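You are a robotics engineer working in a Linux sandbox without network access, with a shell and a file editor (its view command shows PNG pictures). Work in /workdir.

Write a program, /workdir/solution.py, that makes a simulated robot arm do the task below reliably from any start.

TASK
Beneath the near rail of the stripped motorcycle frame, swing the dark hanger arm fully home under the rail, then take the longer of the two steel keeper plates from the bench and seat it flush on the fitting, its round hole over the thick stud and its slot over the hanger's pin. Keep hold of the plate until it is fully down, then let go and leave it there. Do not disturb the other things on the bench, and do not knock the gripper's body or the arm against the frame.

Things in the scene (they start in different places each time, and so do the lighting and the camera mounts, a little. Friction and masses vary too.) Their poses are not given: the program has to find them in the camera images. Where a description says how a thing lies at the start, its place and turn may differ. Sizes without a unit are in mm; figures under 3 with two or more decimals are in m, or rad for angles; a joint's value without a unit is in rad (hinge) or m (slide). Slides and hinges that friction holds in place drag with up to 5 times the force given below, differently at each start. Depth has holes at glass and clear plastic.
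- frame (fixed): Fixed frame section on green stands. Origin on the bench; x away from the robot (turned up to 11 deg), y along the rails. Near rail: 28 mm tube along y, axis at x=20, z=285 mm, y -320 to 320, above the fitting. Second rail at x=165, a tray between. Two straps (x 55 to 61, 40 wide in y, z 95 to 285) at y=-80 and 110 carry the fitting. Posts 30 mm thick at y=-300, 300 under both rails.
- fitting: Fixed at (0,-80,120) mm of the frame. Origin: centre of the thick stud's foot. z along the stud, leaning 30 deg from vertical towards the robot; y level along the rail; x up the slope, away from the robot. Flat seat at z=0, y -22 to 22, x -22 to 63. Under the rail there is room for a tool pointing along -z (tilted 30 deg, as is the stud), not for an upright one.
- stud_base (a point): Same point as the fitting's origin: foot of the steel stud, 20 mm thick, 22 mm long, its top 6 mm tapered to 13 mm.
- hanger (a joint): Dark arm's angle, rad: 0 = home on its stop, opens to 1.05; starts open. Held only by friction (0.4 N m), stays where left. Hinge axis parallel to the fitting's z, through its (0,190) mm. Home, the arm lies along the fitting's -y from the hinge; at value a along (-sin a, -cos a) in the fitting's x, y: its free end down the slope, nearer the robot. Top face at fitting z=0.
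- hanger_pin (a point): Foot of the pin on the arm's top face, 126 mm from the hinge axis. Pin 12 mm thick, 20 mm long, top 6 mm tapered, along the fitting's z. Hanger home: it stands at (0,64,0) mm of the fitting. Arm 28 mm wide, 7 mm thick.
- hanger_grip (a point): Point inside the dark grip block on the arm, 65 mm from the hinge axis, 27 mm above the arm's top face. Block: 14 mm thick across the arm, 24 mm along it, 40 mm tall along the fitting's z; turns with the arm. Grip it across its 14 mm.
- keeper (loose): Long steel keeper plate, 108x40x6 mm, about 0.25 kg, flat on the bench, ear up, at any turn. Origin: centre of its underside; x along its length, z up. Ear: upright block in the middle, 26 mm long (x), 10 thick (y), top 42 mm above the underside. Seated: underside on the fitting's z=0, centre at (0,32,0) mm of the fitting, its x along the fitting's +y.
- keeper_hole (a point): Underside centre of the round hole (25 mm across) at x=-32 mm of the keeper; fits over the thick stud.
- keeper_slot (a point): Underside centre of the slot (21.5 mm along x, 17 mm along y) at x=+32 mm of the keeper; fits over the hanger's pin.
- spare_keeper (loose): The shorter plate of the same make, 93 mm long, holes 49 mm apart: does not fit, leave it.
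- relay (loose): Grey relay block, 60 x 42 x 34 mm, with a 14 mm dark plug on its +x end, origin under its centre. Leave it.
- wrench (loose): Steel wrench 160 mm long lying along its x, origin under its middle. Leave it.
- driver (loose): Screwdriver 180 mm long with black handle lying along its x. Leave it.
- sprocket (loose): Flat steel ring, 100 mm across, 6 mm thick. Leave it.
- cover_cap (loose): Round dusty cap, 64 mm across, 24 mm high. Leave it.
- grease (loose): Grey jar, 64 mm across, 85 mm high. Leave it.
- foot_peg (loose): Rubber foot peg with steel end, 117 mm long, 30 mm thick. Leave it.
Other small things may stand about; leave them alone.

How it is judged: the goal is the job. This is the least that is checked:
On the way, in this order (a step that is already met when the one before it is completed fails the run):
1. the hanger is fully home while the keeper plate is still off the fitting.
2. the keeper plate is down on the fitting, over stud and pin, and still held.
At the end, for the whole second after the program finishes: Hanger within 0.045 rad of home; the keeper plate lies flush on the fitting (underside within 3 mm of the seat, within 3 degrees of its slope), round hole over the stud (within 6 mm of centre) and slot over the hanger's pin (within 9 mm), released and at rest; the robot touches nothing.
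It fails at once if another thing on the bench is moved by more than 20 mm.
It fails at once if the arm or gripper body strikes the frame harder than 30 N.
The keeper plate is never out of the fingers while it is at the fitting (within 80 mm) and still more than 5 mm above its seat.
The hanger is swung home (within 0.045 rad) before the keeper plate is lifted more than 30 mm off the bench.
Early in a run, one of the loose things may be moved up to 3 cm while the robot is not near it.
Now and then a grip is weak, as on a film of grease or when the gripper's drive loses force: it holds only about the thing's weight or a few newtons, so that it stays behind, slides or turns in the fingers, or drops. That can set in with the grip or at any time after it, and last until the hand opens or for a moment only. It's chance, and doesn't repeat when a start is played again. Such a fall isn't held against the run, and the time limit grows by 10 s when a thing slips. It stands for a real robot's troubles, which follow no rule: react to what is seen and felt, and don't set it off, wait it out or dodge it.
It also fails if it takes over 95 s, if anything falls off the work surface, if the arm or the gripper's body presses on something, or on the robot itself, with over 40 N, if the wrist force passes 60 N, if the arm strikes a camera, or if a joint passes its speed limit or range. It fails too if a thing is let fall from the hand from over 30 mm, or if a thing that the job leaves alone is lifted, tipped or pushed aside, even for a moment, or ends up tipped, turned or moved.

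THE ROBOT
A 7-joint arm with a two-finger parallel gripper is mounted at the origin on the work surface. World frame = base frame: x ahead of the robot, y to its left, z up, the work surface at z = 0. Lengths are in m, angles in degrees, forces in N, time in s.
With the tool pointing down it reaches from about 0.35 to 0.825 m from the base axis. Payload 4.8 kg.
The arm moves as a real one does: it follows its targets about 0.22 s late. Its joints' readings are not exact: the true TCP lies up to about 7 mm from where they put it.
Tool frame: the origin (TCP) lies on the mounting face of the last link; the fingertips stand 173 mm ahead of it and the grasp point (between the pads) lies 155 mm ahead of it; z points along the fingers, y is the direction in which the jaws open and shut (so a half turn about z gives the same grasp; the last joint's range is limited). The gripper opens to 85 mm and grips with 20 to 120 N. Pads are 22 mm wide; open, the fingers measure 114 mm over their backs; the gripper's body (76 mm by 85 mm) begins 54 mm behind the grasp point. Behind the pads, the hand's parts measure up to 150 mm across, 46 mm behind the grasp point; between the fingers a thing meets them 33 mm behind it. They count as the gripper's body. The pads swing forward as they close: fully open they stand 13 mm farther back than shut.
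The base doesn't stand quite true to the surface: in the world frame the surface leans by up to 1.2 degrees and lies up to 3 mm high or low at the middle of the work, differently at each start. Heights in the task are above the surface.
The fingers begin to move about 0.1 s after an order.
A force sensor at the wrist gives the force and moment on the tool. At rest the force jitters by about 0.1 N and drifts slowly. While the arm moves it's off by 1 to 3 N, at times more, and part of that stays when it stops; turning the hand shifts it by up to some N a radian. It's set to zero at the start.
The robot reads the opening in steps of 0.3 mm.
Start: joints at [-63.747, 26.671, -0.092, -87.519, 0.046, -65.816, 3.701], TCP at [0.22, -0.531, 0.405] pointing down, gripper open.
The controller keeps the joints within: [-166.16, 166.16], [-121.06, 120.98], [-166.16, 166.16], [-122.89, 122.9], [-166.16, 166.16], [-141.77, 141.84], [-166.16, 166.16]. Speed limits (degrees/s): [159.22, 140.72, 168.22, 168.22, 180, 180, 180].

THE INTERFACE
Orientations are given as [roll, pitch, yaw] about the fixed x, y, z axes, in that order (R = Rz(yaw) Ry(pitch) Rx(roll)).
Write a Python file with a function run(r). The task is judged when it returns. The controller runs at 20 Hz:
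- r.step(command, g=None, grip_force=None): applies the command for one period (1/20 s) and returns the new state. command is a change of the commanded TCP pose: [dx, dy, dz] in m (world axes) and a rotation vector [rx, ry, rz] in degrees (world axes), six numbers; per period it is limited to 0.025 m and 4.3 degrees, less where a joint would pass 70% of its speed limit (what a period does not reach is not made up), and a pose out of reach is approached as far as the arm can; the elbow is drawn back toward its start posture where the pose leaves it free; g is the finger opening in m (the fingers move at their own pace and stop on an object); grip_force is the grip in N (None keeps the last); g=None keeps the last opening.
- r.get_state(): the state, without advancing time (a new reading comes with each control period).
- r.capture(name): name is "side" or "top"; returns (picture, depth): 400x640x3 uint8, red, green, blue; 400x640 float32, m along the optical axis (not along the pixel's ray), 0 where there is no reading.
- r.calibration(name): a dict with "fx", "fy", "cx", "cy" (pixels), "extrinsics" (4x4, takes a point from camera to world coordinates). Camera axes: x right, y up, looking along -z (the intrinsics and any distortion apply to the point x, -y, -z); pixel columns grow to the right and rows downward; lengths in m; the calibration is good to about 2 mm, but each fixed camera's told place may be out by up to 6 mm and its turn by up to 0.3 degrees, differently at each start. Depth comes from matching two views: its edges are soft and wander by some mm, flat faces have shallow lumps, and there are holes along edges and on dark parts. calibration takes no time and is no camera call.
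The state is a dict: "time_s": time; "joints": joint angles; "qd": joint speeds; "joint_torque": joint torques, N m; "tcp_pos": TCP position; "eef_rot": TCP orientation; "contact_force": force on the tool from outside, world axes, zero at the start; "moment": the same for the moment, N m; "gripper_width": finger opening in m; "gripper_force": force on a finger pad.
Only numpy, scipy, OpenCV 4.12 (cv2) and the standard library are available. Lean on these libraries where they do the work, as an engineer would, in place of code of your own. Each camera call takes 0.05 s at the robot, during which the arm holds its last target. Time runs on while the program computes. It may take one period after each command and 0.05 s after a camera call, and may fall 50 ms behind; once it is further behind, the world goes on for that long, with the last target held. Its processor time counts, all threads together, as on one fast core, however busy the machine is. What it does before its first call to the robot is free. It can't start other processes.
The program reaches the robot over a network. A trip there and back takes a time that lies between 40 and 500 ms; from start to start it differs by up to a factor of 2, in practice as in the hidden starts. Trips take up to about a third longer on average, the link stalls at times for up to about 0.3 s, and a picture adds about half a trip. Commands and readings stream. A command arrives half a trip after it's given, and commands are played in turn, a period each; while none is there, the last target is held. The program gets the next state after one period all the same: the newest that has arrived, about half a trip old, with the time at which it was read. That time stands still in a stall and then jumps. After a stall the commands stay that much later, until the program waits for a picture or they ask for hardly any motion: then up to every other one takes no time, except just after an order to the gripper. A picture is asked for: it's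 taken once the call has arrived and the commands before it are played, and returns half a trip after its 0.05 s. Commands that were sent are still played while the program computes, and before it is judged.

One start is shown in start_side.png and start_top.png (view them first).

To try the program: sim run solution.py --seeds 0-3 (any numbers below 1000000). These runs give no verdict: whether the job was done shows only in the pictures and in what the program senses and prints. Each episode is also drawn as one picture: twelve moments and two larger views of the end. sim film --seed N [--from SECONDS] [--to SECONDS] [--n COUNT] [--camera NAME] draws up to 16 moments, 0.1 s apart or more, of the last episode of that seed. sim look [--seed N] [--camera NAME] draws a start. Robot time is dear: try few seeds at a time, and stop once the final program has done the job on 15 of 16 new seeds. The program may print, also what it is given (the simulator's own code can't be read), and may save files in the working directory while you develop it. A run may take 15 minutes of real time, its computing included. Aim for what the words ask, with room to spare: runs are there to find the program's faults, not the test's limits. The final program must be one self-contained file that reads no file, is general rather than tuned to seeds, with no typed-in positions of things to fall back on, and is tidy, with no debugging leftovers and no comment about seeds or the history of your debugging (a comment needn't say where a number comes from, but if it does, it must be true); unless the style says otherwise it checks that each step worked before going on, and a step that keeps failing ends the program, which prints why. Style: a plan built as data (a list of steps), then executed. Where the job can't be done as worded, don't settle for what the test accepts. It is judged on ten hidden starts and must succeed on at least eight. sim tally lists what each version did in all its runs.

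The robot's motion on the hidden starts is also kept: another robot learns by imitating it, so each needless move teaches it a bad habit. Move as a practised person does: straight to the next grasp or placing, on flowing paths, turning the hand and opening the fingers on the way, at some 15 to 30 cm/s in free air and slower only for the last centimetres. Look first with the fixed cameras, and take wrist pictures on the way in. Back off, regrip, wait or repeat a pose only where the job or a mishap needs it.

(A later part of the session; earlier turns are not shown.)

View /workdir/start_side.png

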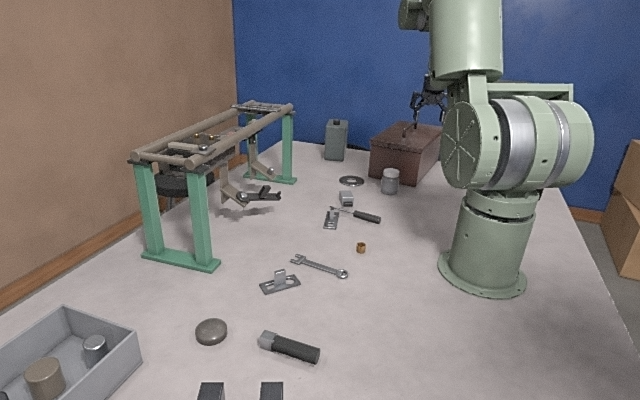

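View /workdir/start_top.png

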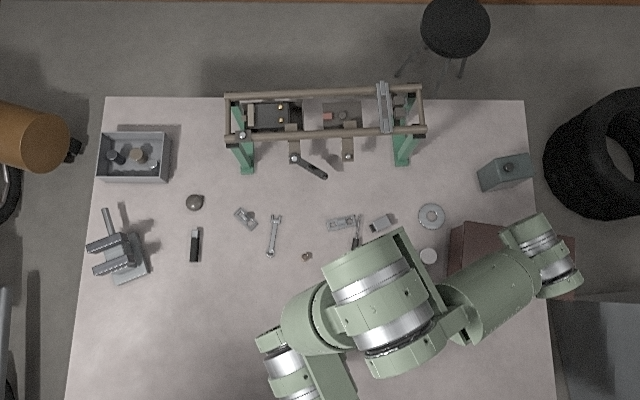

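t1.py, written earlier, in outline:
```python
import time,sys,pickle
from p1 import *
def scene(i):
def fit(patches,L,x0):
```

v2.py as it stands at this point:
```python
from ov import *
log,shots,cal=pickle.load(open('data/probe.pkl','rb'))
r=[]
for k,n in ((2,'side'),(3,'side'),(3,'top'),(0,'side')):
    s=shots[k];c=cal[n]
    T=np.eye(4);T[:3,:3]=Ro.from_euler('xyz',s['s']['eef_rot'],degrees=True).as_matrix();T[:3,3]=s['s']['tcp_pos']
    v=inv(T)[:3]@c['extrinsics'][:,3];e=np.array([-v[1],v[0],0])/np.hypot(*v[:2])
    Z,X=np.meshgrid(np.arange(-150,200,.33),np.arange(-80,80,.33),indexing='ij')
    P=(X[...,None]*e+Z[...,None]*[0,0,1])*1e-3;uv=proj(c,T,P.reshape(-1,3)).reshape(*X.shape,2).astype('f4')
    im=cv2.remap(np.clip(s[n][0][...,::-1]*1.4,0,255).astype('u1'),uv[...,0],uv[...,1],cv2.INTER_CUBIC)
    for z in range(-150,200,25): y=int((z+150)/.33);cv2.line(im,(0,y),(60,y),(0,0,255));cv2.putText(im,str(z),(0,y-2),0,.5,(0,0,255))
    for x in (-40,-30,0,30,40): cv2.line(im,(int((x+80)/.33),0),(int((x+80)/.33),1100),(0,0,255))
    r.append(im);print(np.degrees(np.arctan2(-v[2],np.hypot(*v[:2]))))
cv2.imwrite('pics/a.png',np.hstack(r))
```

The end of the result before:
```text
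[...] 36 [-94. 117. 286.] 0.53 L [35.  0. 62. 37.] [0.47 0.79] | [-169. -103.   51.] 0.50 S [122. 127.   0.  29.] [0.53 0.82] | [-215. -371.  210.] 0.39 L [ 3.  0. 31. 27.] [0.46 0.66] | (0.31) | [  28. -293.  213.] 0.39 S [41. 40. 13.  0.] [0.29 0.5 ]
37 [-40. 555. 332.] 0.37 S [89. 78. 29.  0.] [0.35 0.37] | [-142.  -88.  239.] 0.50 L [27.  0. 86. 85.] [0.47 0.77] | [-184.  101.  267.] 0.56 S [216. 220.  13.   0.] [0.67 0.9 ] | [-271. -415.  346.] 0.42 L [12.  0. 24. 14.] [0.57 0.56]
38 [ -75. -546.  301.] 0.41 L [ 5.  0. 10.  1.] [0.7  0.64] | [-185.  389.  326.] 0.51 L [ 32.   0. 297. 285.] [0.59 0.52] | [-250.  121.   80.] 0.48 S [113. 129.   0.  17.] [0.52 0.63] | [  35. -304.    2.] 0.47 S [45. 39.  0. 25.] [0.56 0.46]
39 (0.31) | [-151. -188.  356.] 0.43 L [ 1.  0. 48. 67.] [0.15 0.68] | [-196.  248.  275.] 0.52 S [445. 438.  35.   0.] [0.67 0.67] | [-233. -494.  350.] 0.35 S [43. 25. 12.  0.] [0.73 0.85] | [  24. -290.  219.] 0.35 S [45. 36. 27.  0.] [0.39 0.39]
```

```bash
cd /workdir; cat > t3.py <<'E'
from t1 import *
out=pickle.load(open('pl.pkl','rb'));tiles=[];last=None
for n,(i,x,k,c,s) in enumerate(out):
    if i!=last: pics,W=scene(i);last=i
    t=[];f=[]
    for p in pics:
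        T=flat_pose(*x);u,v=p.camera.project(T[:3,3]+.01*Z)[0];w=40 if p is pics[0] else int(60/p.camera.project(T[:3,3])[1])
        a=cv2.getRectSubPix(p.rgb[...,::-1].copy(),(w,w),(u,v));a=cv2.resize(a*160/np.median(a),(118,118),interpolation=cv2.INTER_CUBIC);a=np.clip(a,0,255).astype('u1')
        t.append(a)
    cv2.putText(t[0],f"{n}:{i} {'LS'[k]} {int(np.sort(c)[1])}",(2,12),0,.45,(0,0,255));tiles.append(np.hstack(t))
while len(tiles)%8: tiles.append(tiles[0]*0)
cv2.imwrite('pics/a.png',np.vstack([np.hstack(tiles[k:k+8]) for k in range(0,len(tiles),8)]))
r=[]
for i in (12,18,17):
    pics,W=scene(i);r.append(np.hstack([cv2.resize(p.rgb[60:330,100:560,::-1],None,fx=2,fy=2) for p in pics]))
cv2.imwrite('pics/b.png',np.vstack(r))
E
python3 t3.py
```

View /workdir/pics/a.png

View /workdir/pics/b.png

```text
[ WARN:0@10.483] global loadsave.cpp:1063 imwrite_ Unsupported depth image for selected encoder is fallbacked to CV_8U.
```

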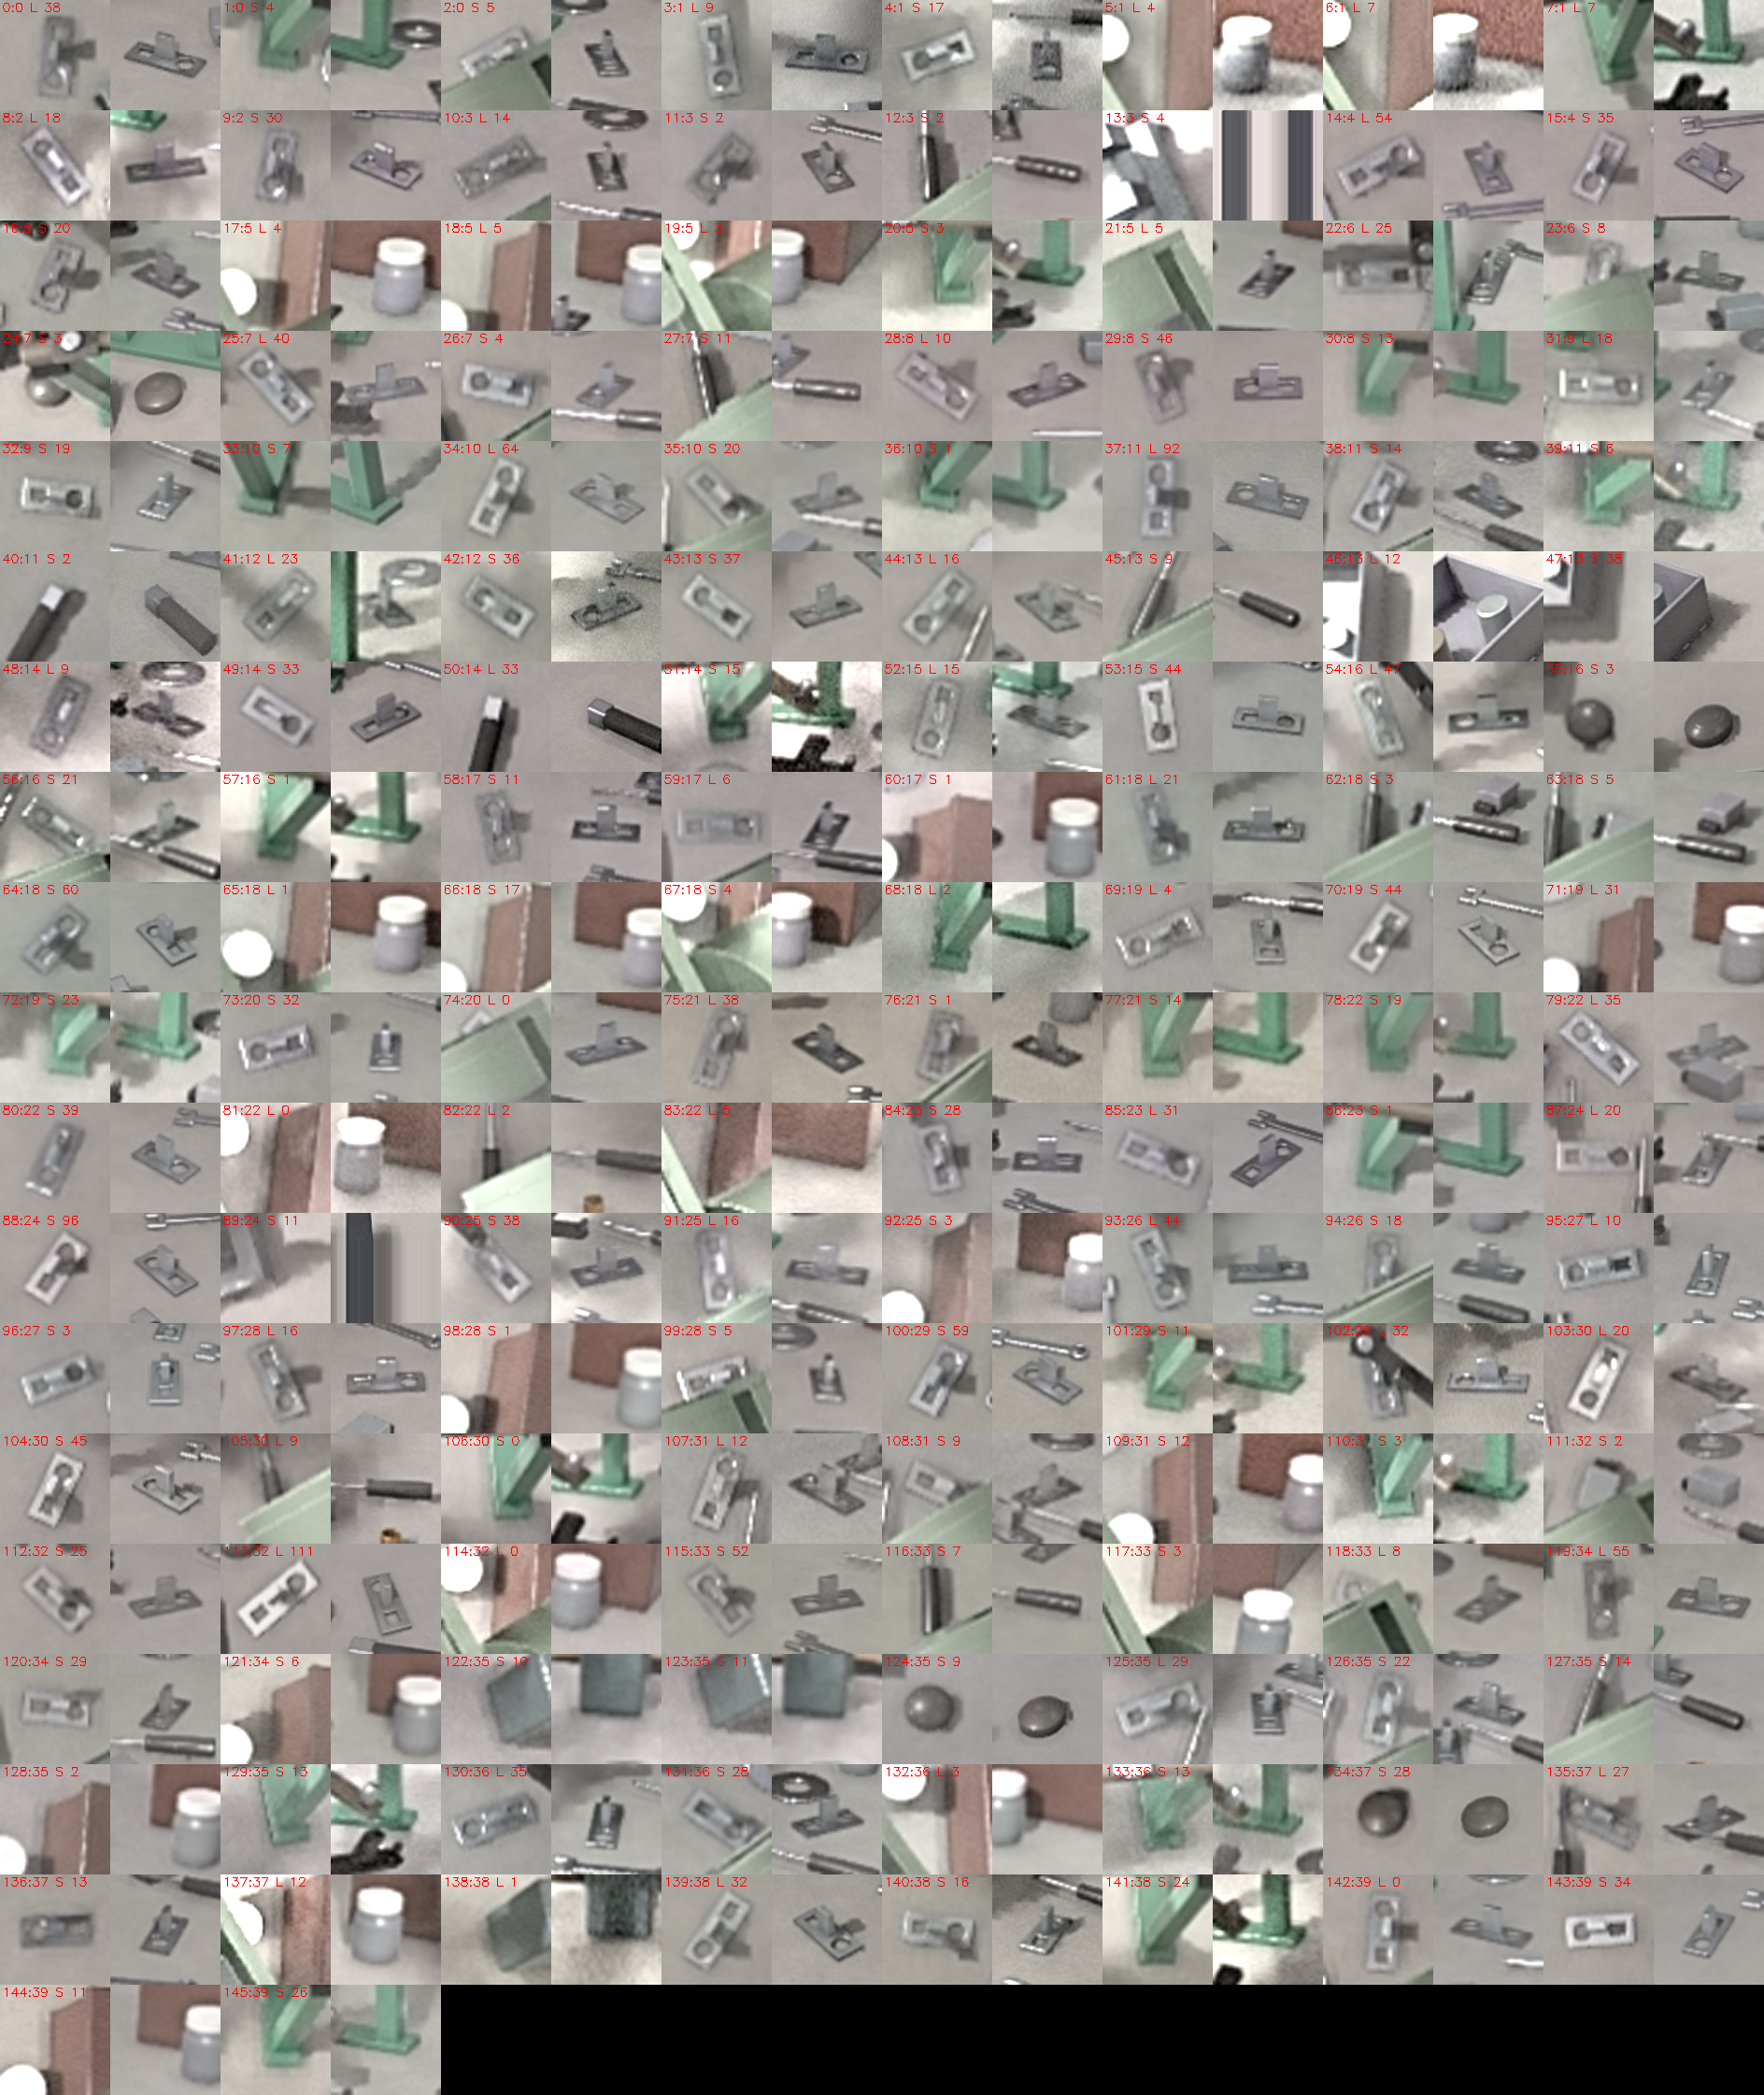

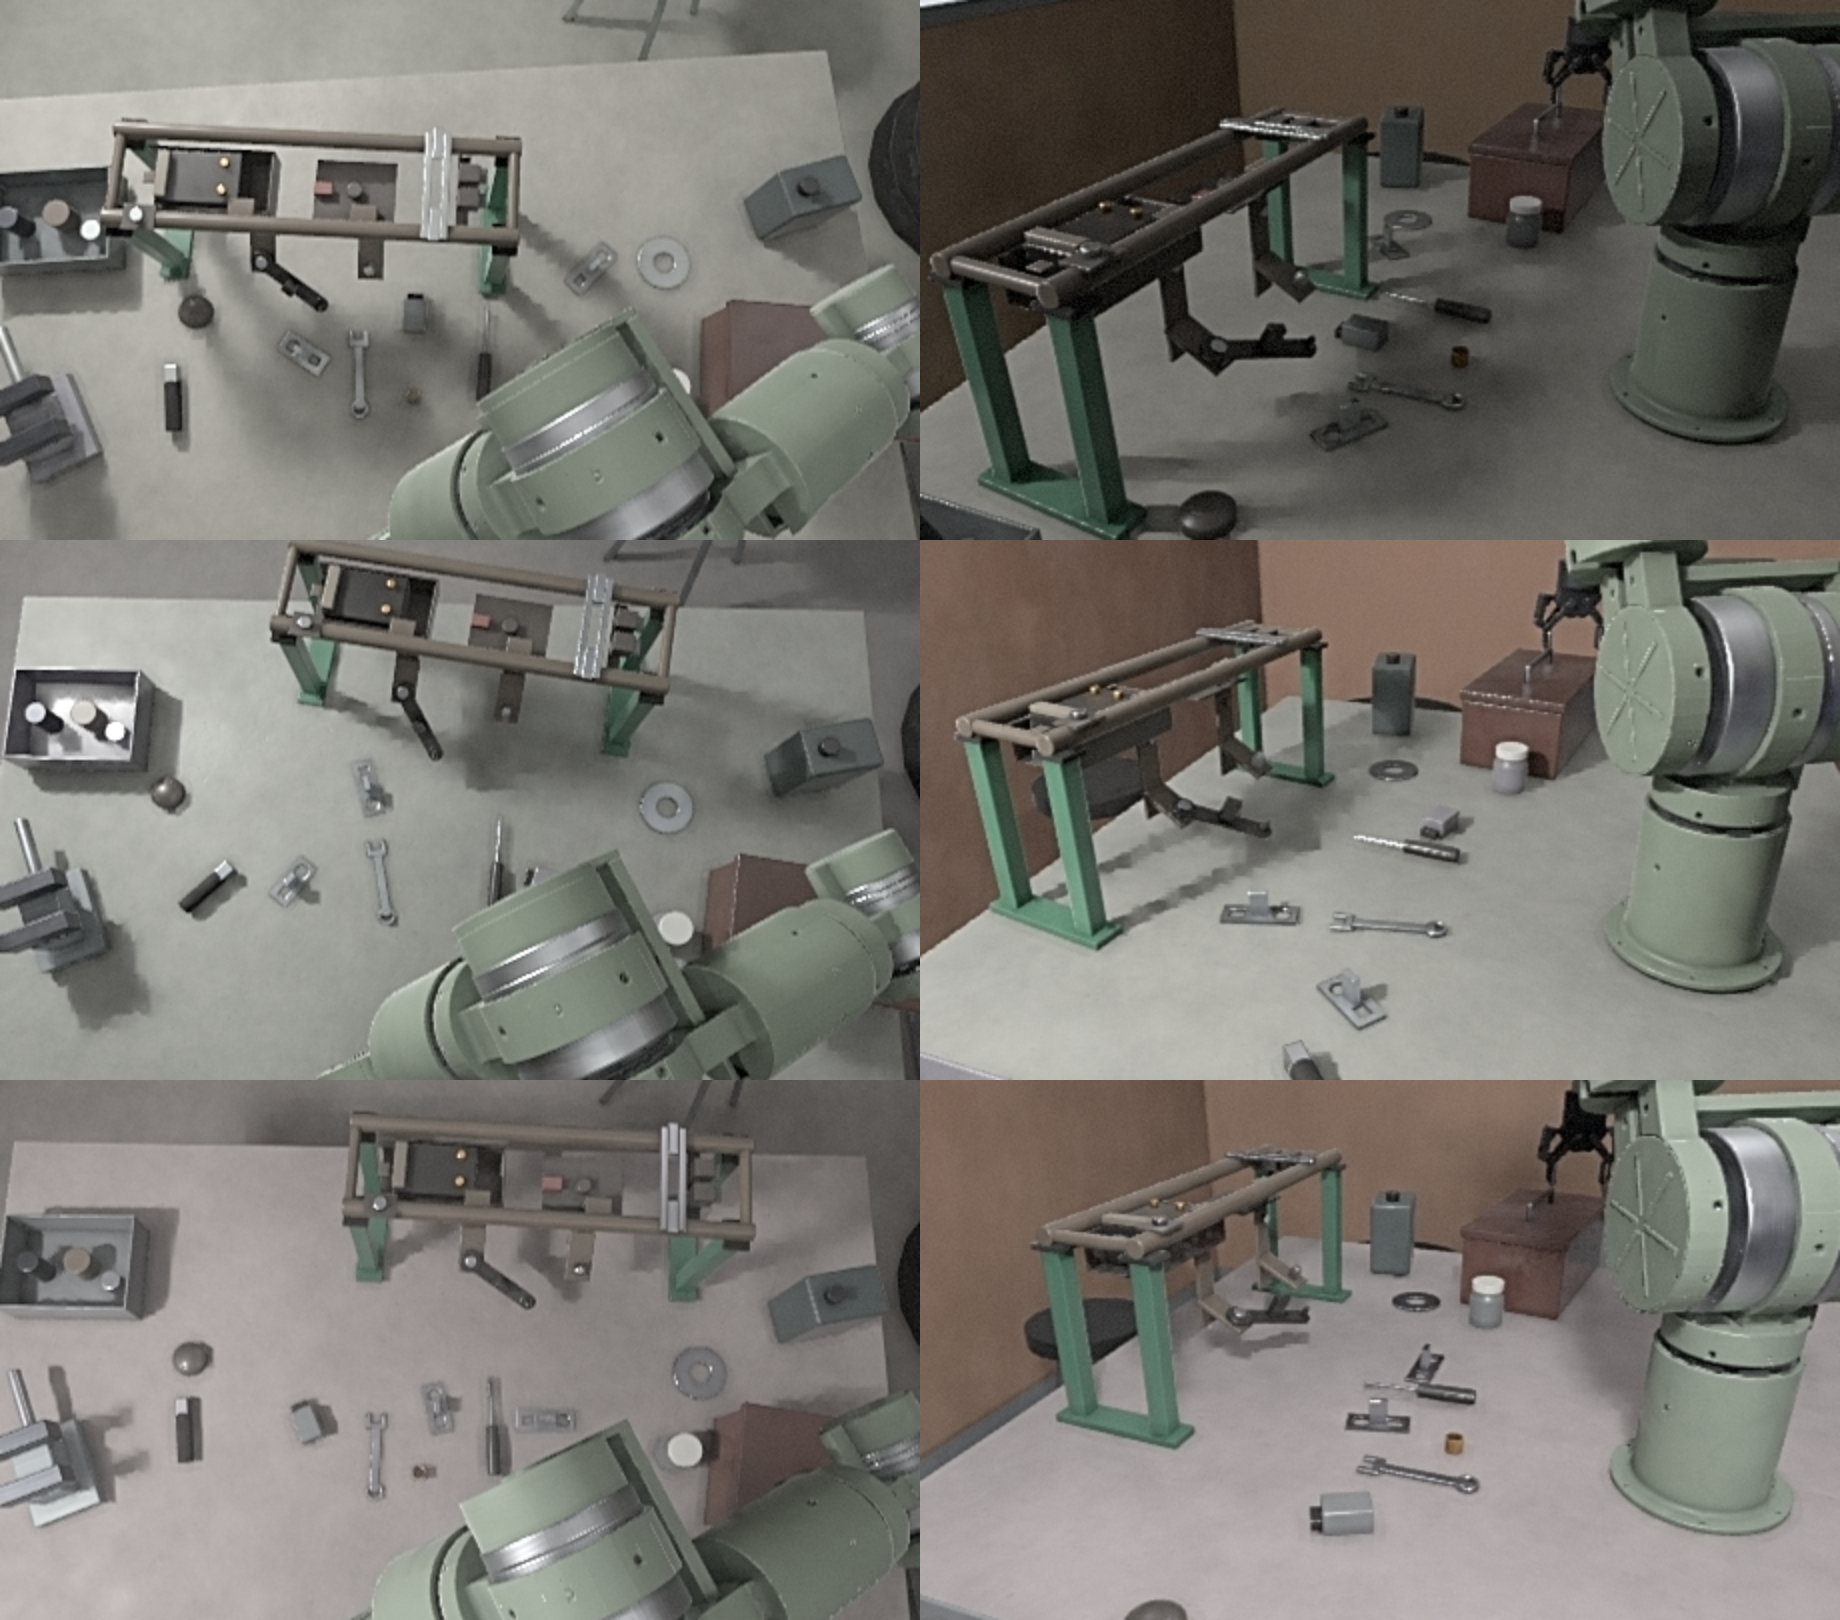

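```bash
cd /workdir; cat > t3.py <<'E'
from t1 import *
out=pickle.load(open('pl.pkl','rb'));last=None
TRUE={0,2,3,4,8,9,10,11,14,15,16,21,22,23,25,26,28,29,31,32,34,35,37,38,41,42,43,44,48,49,52,53,54,56,58,59,61,64,69,70,73,74,75,76,79,80,84,85,87,88,90,91,93,94,95,96,97,99,100,102,103,104,107,108,112,113,115,118,119,120,125,126,130,131,135,136,139,140,142,143}
if __name__=='__main__':
 L=[]
 for n,(i,x,k,c,s) in enumerate(out):
    if i!=last: pics,W=scene(i);last=i;P=[p.points() for p in pics]
    f=[]
    for p,Q in zip(pics,P):
        Q=Q[(abs(Q[:,0]-x[0])<.07)&(abs(Q[:,1]-x[1])<.07)&(Q[:,2]<.09)]
        q=apply(inv(flat_pose(*x)),Q);r=norm(q[:,:2],axis=1)
        slab=(abs(q[:,0])<.045)&(abs(q[:,1])<.02)&(abs(q[:,0])>.022)
        f+=[((q[:,2]>.055)&(r<.04)).sum(),((q[:,2]>.016)&(r<.022)).sum(),((q[:,2]>.016)&(r>.022)&(r<.045)).sum(),round(np.mean(q[slab,2]>.016)*100) if slab.sum()>3 else -1,round(q[r<.02,2].max(initial=0)*1e3)]
    Ln=(LONG,SHORT)[k];es=[]
    for p in pics:
        e2=[]
        for fl in (0,np.pi):
            T=flat_pose(*(x+[0,0,fl]));e=plate_edges(Ln,p.camera.eye(T),2*MM);e=e[(abs(e[:,0,0])<Ln/2-MM)&(abs(e[:,0,1])<.019)];e=apply(T,e);e=e[p.sees(e[:,0],.05)]
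            if len(e)<10: e2.append(0);continue
            px,nn=p.edge_normals(e);ct=p.contrast(px[:,None],nn[:,None]);e2.append(np.mean(ct/(ct+.08)))
        es+=[round(e2[0]*100),round((e2[0]-e2[1])*100)]
    L.append((n in TRUE,n,i,'LS'[k],int(np.sort(c)[1]),round(s*100),np.array(f),np.array(es)))
 for l in sorted(L,key=lambda l:l[:2]): print(*l)
E
python3 t3.py
```

```text
False 1 0 S 4 41 [ 43  79  43  11  89  77 117  55  20  90] [27  5 43 -1]
False 5 1 L 4 34 [ 77  85  99  34  90 177 132 172  79  89] [18  1 57  2]
False 6 1 L 7 37 [ 78  81 106  35  88 174 166 186  78  89] [18 -3 49  2]
False 7 1 L 7 47 [ 34  55  90  27  86  54 101  48   0  88] [26  1 63  7]
False 12 3 S 2 56 [ 0 54 71 54 28  0 22 91 54 24] [60  5 60  4]
False 13 3 S 4 39 [ 58 171 132  55  90   2   0   3  -1   0] [30 -5  0  0]
False 17 5 L 4 43 [ 75  89 101  49  90 132  66 163  89  89] [26  1 58  1]
False 18 5 L 5 37 [ 75  86  90  54  88 130 144 139  86  90] [29 -1 56 -3]
False 19 5 L 3 44 [ 15  11  44  45  50 165 179 160   0  90] [29 11 47 -3]
False 20 5 S 3 43 [ 32  39  63  18  83  73 141  69  23  90] [33  2 51 -3]
False 24 7 S 3 34 [  2  46  45  49  56   0 209 159  19  25] [54 -1 29 -1]
False 27 7 S 11 55 [ 2 55 63 39 34  0 27 33 23 19] [52 -2 64 -1]
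False 30 8 S 13 37 [ 36  56  86  47  89  83 152  40  15  90] [28 -5 27  0]
False 33 10 S 7 40 [ 41  75  46  12  90 170  89 310  39  89] [51  7 37  1]
False 36 10 S 1 44 [ 40  87  30   5  90  81 116  62  14  89] [36  2 45 -1]
False 39 11 S 6 36 [ 42  87 106  36  90  76 142  38  29  89] [28 -2 33 -2]
False 40 11 S 2 36 [  0  98  82  49  40   0 205 191  58  31] [41  2 23  3]
False 45 13 S 9 54 [ 1 57 40 36 30  0 39 68 55 25] [62  7 60  2]
False 46 13 L 12 33 [ 64  87 117  66  66 337 356 404  84  78] [24  2 32  7]
False 47 13 S 38 34 [ 56  60 104  27  70 333 182 561  47  79] [17 -1 15  0]
False 50 14 L 33 42 [  0  76  50  37  34   0 197 163  45  30] [47  7 29 -4]
False 51 14 S 15 48 [ 47  95  44  15  88  61 109  24   4  89] [31 -4 47  0]
False 55 16 S 3 37 [  0  79  77  35  30   0 196 281  39  25] [27 -2 31 -1]
False 57 16 S 1 47 [ 44  48  97  44  83  81 141  42   6  90] [37 11 36 -1]
False 60 17 S 1 43 [29  0 97 61  0 44 11 90 80 72] [27 -6 54 34]
False 62 18 S 3 56 [ 1 57 53 47 29  0 37 84 58 20] [46 -7 78  3]
False 63 18 S 5 47 [ 3 36 15 13 73  0 83 53 75 33] [25  7 54  2]
False 65 18 L 1 36 [ 93  50 175  65  69 144  78 146  81  89] [22 -4 50 -4]
False 66 18 S 17 35 [ 77  67  94  64  89 146 137 166  80  90] [30 -4 30 -9]
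False 67 18 S 4 48 [ 19  11  56  52  81 167 202 146  75  90] [25  6 62 -9]
False 68 18 L 2 47 [34 36 84 29 86 65 96 72 25 90] [30 -1 63  3]
False 71 19 L 31 33 [ 60  81  55  13  90 106 135  68  63  90] [29 -4 39  0]
False 72 19 S 23 38 [ 31  52  47  25  88  71 127  37  37  89] [32 -3 41 -4]
False 77 21 S 14 40 [ 55  51 120  53  89  63 109  57  26  89] [26  1 39  8]
False 78 22 S 19 34 [ 43  98  40  13  90  79 153  35  16  89] [25 -4 37 -4]
False 81 22 L 0 39 [ 75  95  98  53  90 162 147 145  77  90] [31 -1 42  2]
False 82 22 L 2 39 [ 3 46 15  0 70  0 29 37 10 22] [36  9 27 -2]
False 83 22 L 5 46 [ 88 103 100  59  89 180 185 228  77  90] [35 -4 44 -1]
False 86 23 S 1 38 [ 37  24  89  47  86  84 126  73   9  90] [20 -5 32  5]
False 89 24 S 11 34 [ 21  41 159  44  36   3   3   2  -1  83] [15 -3  0  0]
False 92 25 S 3 37 [ 59  70  68  51  88 152 180 133  81  90] [25 -3 46 -2]
False 98 28 S 1 37 [ 79 104 100  65  89 149 160 155  86  90] [30 -5 33 -5]
False 101 29 S 11 42 [ 43  55 115  51  88  78 153  48  21  88] [29 -2 37  1]
False 105 30 L 9 42 [ 1 56 11  0 54  0 42 43 25 22] [26 -6 61  1]
False 106 30 S 0 45 [ 39  51  84  33  86  67 125  47   9  90] [35 -3 52  1]
False 109 31 S 12 42 [ 77  79  83  58  89 137 173 109  78  90] [32  0 49  1]
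False 110 31 S 3 48 [41 57 82 25 90 62 91 60 14 89] [32 -4 54  3]
False 111 32 S 2 40 [  3 106  65  60  53   0  46 103  44  34] [23 -8 23 -5]
False 114 32 L 0 45 [ 72 100  83  57  88 170 179 167  83  89] [45  7 32 -6]
False 116 33 S 7 59 [ 2 46 58 46 25  0 31 59 35 22] [56  0 53  0]
False 117 33 S 3 39 [ 51  84  60  55  89 119 131 145  88  90] [15  1 63  6]
False 121 34 S 6 42 [ 65  85  70  35  90 104 136  61  74  90] [33  2 44 -9]
False 122 35 S 10 42 [112 119 110  60  89 130 155 126  67  89] [31 -1 59 -1]
False 123 35 S 11 36 [129  82 181  59  90 115 155  99  49  89] [24 -9 46 -6]
False 124 35 S 9 34 [  0 116 111  39  35   0 219 176  22  23] [38 -2 34  2]
False 127 35 S 14 54 [ 3 56 49 24 67  0 23 32 24 19] [53  3 64  1]
False 128 35 S 2 34 [ 51  74  62  26  90  92 115  57  69  90] [24 -3 50 -9]
False 129 35 S 13 39 [ 42  88 113  44  87  73 102  38  52  90] [ 25   2  29 -11]
False 132 36 L 3 39 [ 81  70 118  54  89 169 160 217  75  89] [32  8 40 -1]
False 133 36 S 13 39 [ 43  64  85  30  88  69 107  46  31  90] [29 -1 38  2]
False 134 37 S 28 37 [  0  91  75  25  28   0 309 142  17  25] [29 -4 25  2]
False 137 37 L 12 42 [ 84  81 135  50  90 151  65 175  86  88] [36  1 49 -9]
False 138 38 L 1 41 [ 84 101  86   0  89  98 136  98  28  90] [15  0 54 -7]
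False 141 38 S 24 47 [ 50  30 152  63  87  72  57 110  71  90] [31  8 54  4]
False 144 39 S 11 35 [ 61  77  69  52  89 140 162 133  84  90] [38  3 42 -5]
False 145 39 S 26 35 [ 42  51  98  42  87  77 151  56  31  89] [27 -2 38  2]
True 0 0 L 38 49 [ 0 34  0  0 39  0 84  9  0 40] [40  3 51  5]
True 2 0 S 5 52 [10 30 12 15 86  0 27  6 10 36] [ 35 -16  51  -5]
True 3 1 L 9 46 [  0  41   0   0  39   0 108  11   0  37] [57  1 67  9]
True 4 1 S 17 56 [ 0 34  0  0 37  0 27  3  3 36] [73 11 51  5]
True 8 2 L 18 60 [ 0 27  0  0 35  0 65  8  0 38] [66  9 44  1]
True 9 2 S 30 42 [ 0 41  0  0 42  0 99 13  0 40] [51 11 54  6]
True 10 3 L 14 52 [ 0 24  0  0 35  0 19  4  7 32] [32 -5 52  0]
True 11 3 S 2 46 [ 0 36  0  0 39  0 66  9  5 41] [40  8 48 -1]
True 14 4 L 54 48 [ 0 20  0  0 34  0 41  8  7 41] [63  7 47  7]
True 15 4 S 35 47 [  0  41   0   0  38   0 119  10   2  41] [62 10 51  6]
True 16 5 S 20 45 [ 0 38  7  0 37  0 68 17  6 43] [50  4 44  4]
True 21 5 L 5 64 [ 0  0  0 -1  0  0 34 11 16 40] [  0   0  43 -16]
True 22 6 L 25 51 [ 0 35  6  4 39  0 56  9  4 41] [68  8 53  0]
True 23 6 S 8 50 [ 2 20 11  0 50  0 35 10  0 35] [35  4 53 -5]
True 25 7 L 40 50 [ 0 48  0  0 41  0 46 11  0 33] [67 10 32 -1]
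True 26 7 S 4 43 [ 0 39  1  0 39  0 23  9  8 33] [65  5 32 -2]
True 28 8 L 10 47 [ 0 44  0  0 39  0 53  8  6 38] [56  9 50  4]
True 29 8 S 46 43 [  0  57   3   1  43   0 138  22   0  45] [46 13 49  2]
True 31 9 L 18 47 [ 0 33  0  0 37  0 26  4  7 36] [57  5 42 -2]
True 32 9 S 19 47 [ 0 28  0  0 40  0 51 11  6 41] [73  7 32 -9]
True 34 10 L 64 51 [ 0 31  0  0 40  0 62  5  2 38] [70 10 35 -4]
True 35 10 S 20 43 [ 0 26 11  6 36  0 39  9  0 36] [54  3 28 -5]
True 37 11 L 92 40 [  0  56   2   1  42   0 120  16   0  43] [58  7 45  1]
True 38 11 S 14 49 [ 0 38  0  0 40  0 45  7  4 37] [66  8 38  6]
True 41 12 L 23 47 [ 0 14  3  2 28  0 18 17 12 35] [35  1 39 -3]
True 42 12 S 36 47 [ 0 19  0  0 29  0 88 12  1 35] [69  8 52  4]
True 43 13 S 37 51 [ 0 33  0  0 36  0 57  9  0 39] [75 16 51  7]
True 44 13 L 16 49 [ 0 30  0  0 34  0 46  6  5 39] [62  8 41  2]
True 48 14 L 9 50 [ 0 30  6  2 40  0 28  6  3 35] [30 -6 54  3]
True 49 14 S 33 51 [  0  28   0   0  35   0 102   5   1  39] [66 10 60  2]
True 52 15 L 15 48 [ 0 35  1  0 37  0 44 14  0 40] [60  7 32 -5]
True 53 15 S 44 53 [  0  32   0   0  40   0 122  14   0  42] [73 17 62  8]
True 54 16 L 47 47 [ 0 45  0  0 37  0 66  9  0 39] [49  3 67  4]
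True 56 16 S 21 56 [ 0 37  9  6 43  0 34 11 10 36] [44 -1 41 -5]
True 58 17 S 11 50 [ 0 29  0  0 35  0 68  9  0 38] [40 12 55  2]
True 59 17 L 6 51 [ 0 39  0  0 37  0 26  6 11 35] [41  7 65 11]
True 61 18 L 21 44 [ 0 29  0  0 33  0 73 10  2 42] [41  7 46  9]
True 64 18 S 60 46 [ 0 33  0  0 40  0 94 12  4 42] [56  9 60  3]
True 69 19 L 4 46 [ 0 26  0  0 38  0 33  8  7 36] [60 11 45 -1]
True 70 19 S 44 52 [ 0 39  0  0 40  0 97 12  4 43] [68 13 63 12]
True 73 20 S 32 52 [ 0 60  2  1 45  0 15  1  1 32] [72 10 47  3]
True 74 20 L 0 48 [ 0  0  1 50  0  0 27  7  5 35] [50  3 41  0]
True 75 21 L 38 48 [ 0 36  0  0 35  0 64 12  9 41] [45  2 50  0]
True 76 21 S 1 53 [ 0 33 24  9 43  0 35  4  1 37] [41  8 51 -4]
True 79 22 L 35 50 [ 0 40  0  0 39  0 42 11  0 36] [65 11 34 -1]
True 80 22 S 39 40 [  0  36   0   0  42   0 104  16   2  41] [38  2 44  3]
True 84 23 S 28 49 [ 0 17  0  0 33  0 59  9  0 39] [63  8 59  5]
True 85 23 L 31 46 [ 0 23  0  0 32  0 75  9  1 39] [59  4 44 -1]
True 87 24 L 20 47 [ 0 34  1  1 35  0 32  3  2 39] [49 -1 41  4]
True 88 24 S 96 53 [  0  47   0   0  42   0 110  14   4  42] [69 10 51  6]
True 90 25 S 38 48 [25 47 43 31 39 22 60 53 23 39] [60  7 41 -4]
True 91 25 L 16 45 [ 0 40  5  2 38  0 38  7  0 35] [52  9 47  5]
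True 93 26 L 44 49 [ 0 29  0  0 41  0 48 11  0 33] [60 11 34 -8]
True 94 26 S 18 48 [ 4 37  9  5 70  0 40 14  0 39] [ 24 -10  54   3]
True 95 27 L 10 46 [ 0 26  0  0 36  0 39  6  5 38] [73 10 37  3]
True 96 27 S 3 42 [ 0 27  0  0 35  0 44 10  5 38] [66  4 35  1]
True 97 28 L 16 46 [ 0 35  0  0 39  0 88 11  0 41] [52  8 42  4]
True 99 28 S 5 60 [ 5 40  9 12 83  0 25  3  6 33] [61  7 54 -3]
True 100 29 S 59 50 [ 0 39  1  0 39  0 83  9  1 38] [66 14 51  4]
True 102 29 L 32 46 [19 50 30  5 81  7 87 22  2 88] [51 14 47  1]
True 103 30 L 20 57 [ 0 37  2  1 38  0 47  9  5 36] [75  8 53  4]
True 104 30 S 45 55 [  0  46   0   0  44   0 105  16   2  42] [69 13 60  5]
True 107 31 L 12 48 [ 0 28  0  0 35  0 37  5  2 36] [65 11 41  5]
True 108 31 S 9 46 [ 0 33 15  8 38  0 34  7  3 33] [39 -8 42  2]
True 112 32 S 25 48 [ 0 35  0  0 42  0 68  3  0 39] [68  6 33  3]
True 113 32 L 111 55 [  0  43   0   0  43   0 114  15   5  41] [70  9 46  5]
True 115 33 S 52 43 [ 0 21  0  0 33  0 63  5  0 37] [48  1 45 -1]
True 118 33 L 8 48 [ 2  3 22 27  0  0 26  7 11 34] [43 -3 39  7]
True 119 34 L 55 47 [  0  36   0   0  42   0 117   6   0  41] [36  0 40 -1]
True 120 34 S 29 44 [ 0 49  1  0 45  0 31  9  8 39] [48  2 40 10]
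True 125 35 L 29 57 [ 0 44  0  0 41  0 17  8  9 33] [56  0 47 10]
True 126 35 S 22 45 [ 0 49  3  0 45  0 35 14  0 35] [33 -1 39 -5]
True 130 36 L 35 53 [ 0 29  0  0 35  0 36  6  7 38] [40  2 57  1]
True 131 36 S 28 50 [ 0 37  6  3 39  0 40 11  5 41] [52 -2 42  4]
True 135 37 L 27 50 [ 0 38  0  0 37  0 41 12  7 39] [36 -1 40 -8]
True 136 37 S 13 56 [ 0 25  0  0 36  0 45  6  6 36] [37  2 45  4]
True 139 38 L 32 51 [ 0 51  0  0 46  0 88 16  9 40] [64  8 60  3]
True 140 38 S 16 48 [ 0 43  0  0 44  0 44  7  5 38] [ 58   3  46 -12]
True 142 39 L 0 43 [ 0 31  5  0 38  0 45 14  0 38] [40  6 32  2]
True 143 39 S 34 52 [ 0 34  0  0 38  0 76 13  4 44] [78  7 52  2]
```

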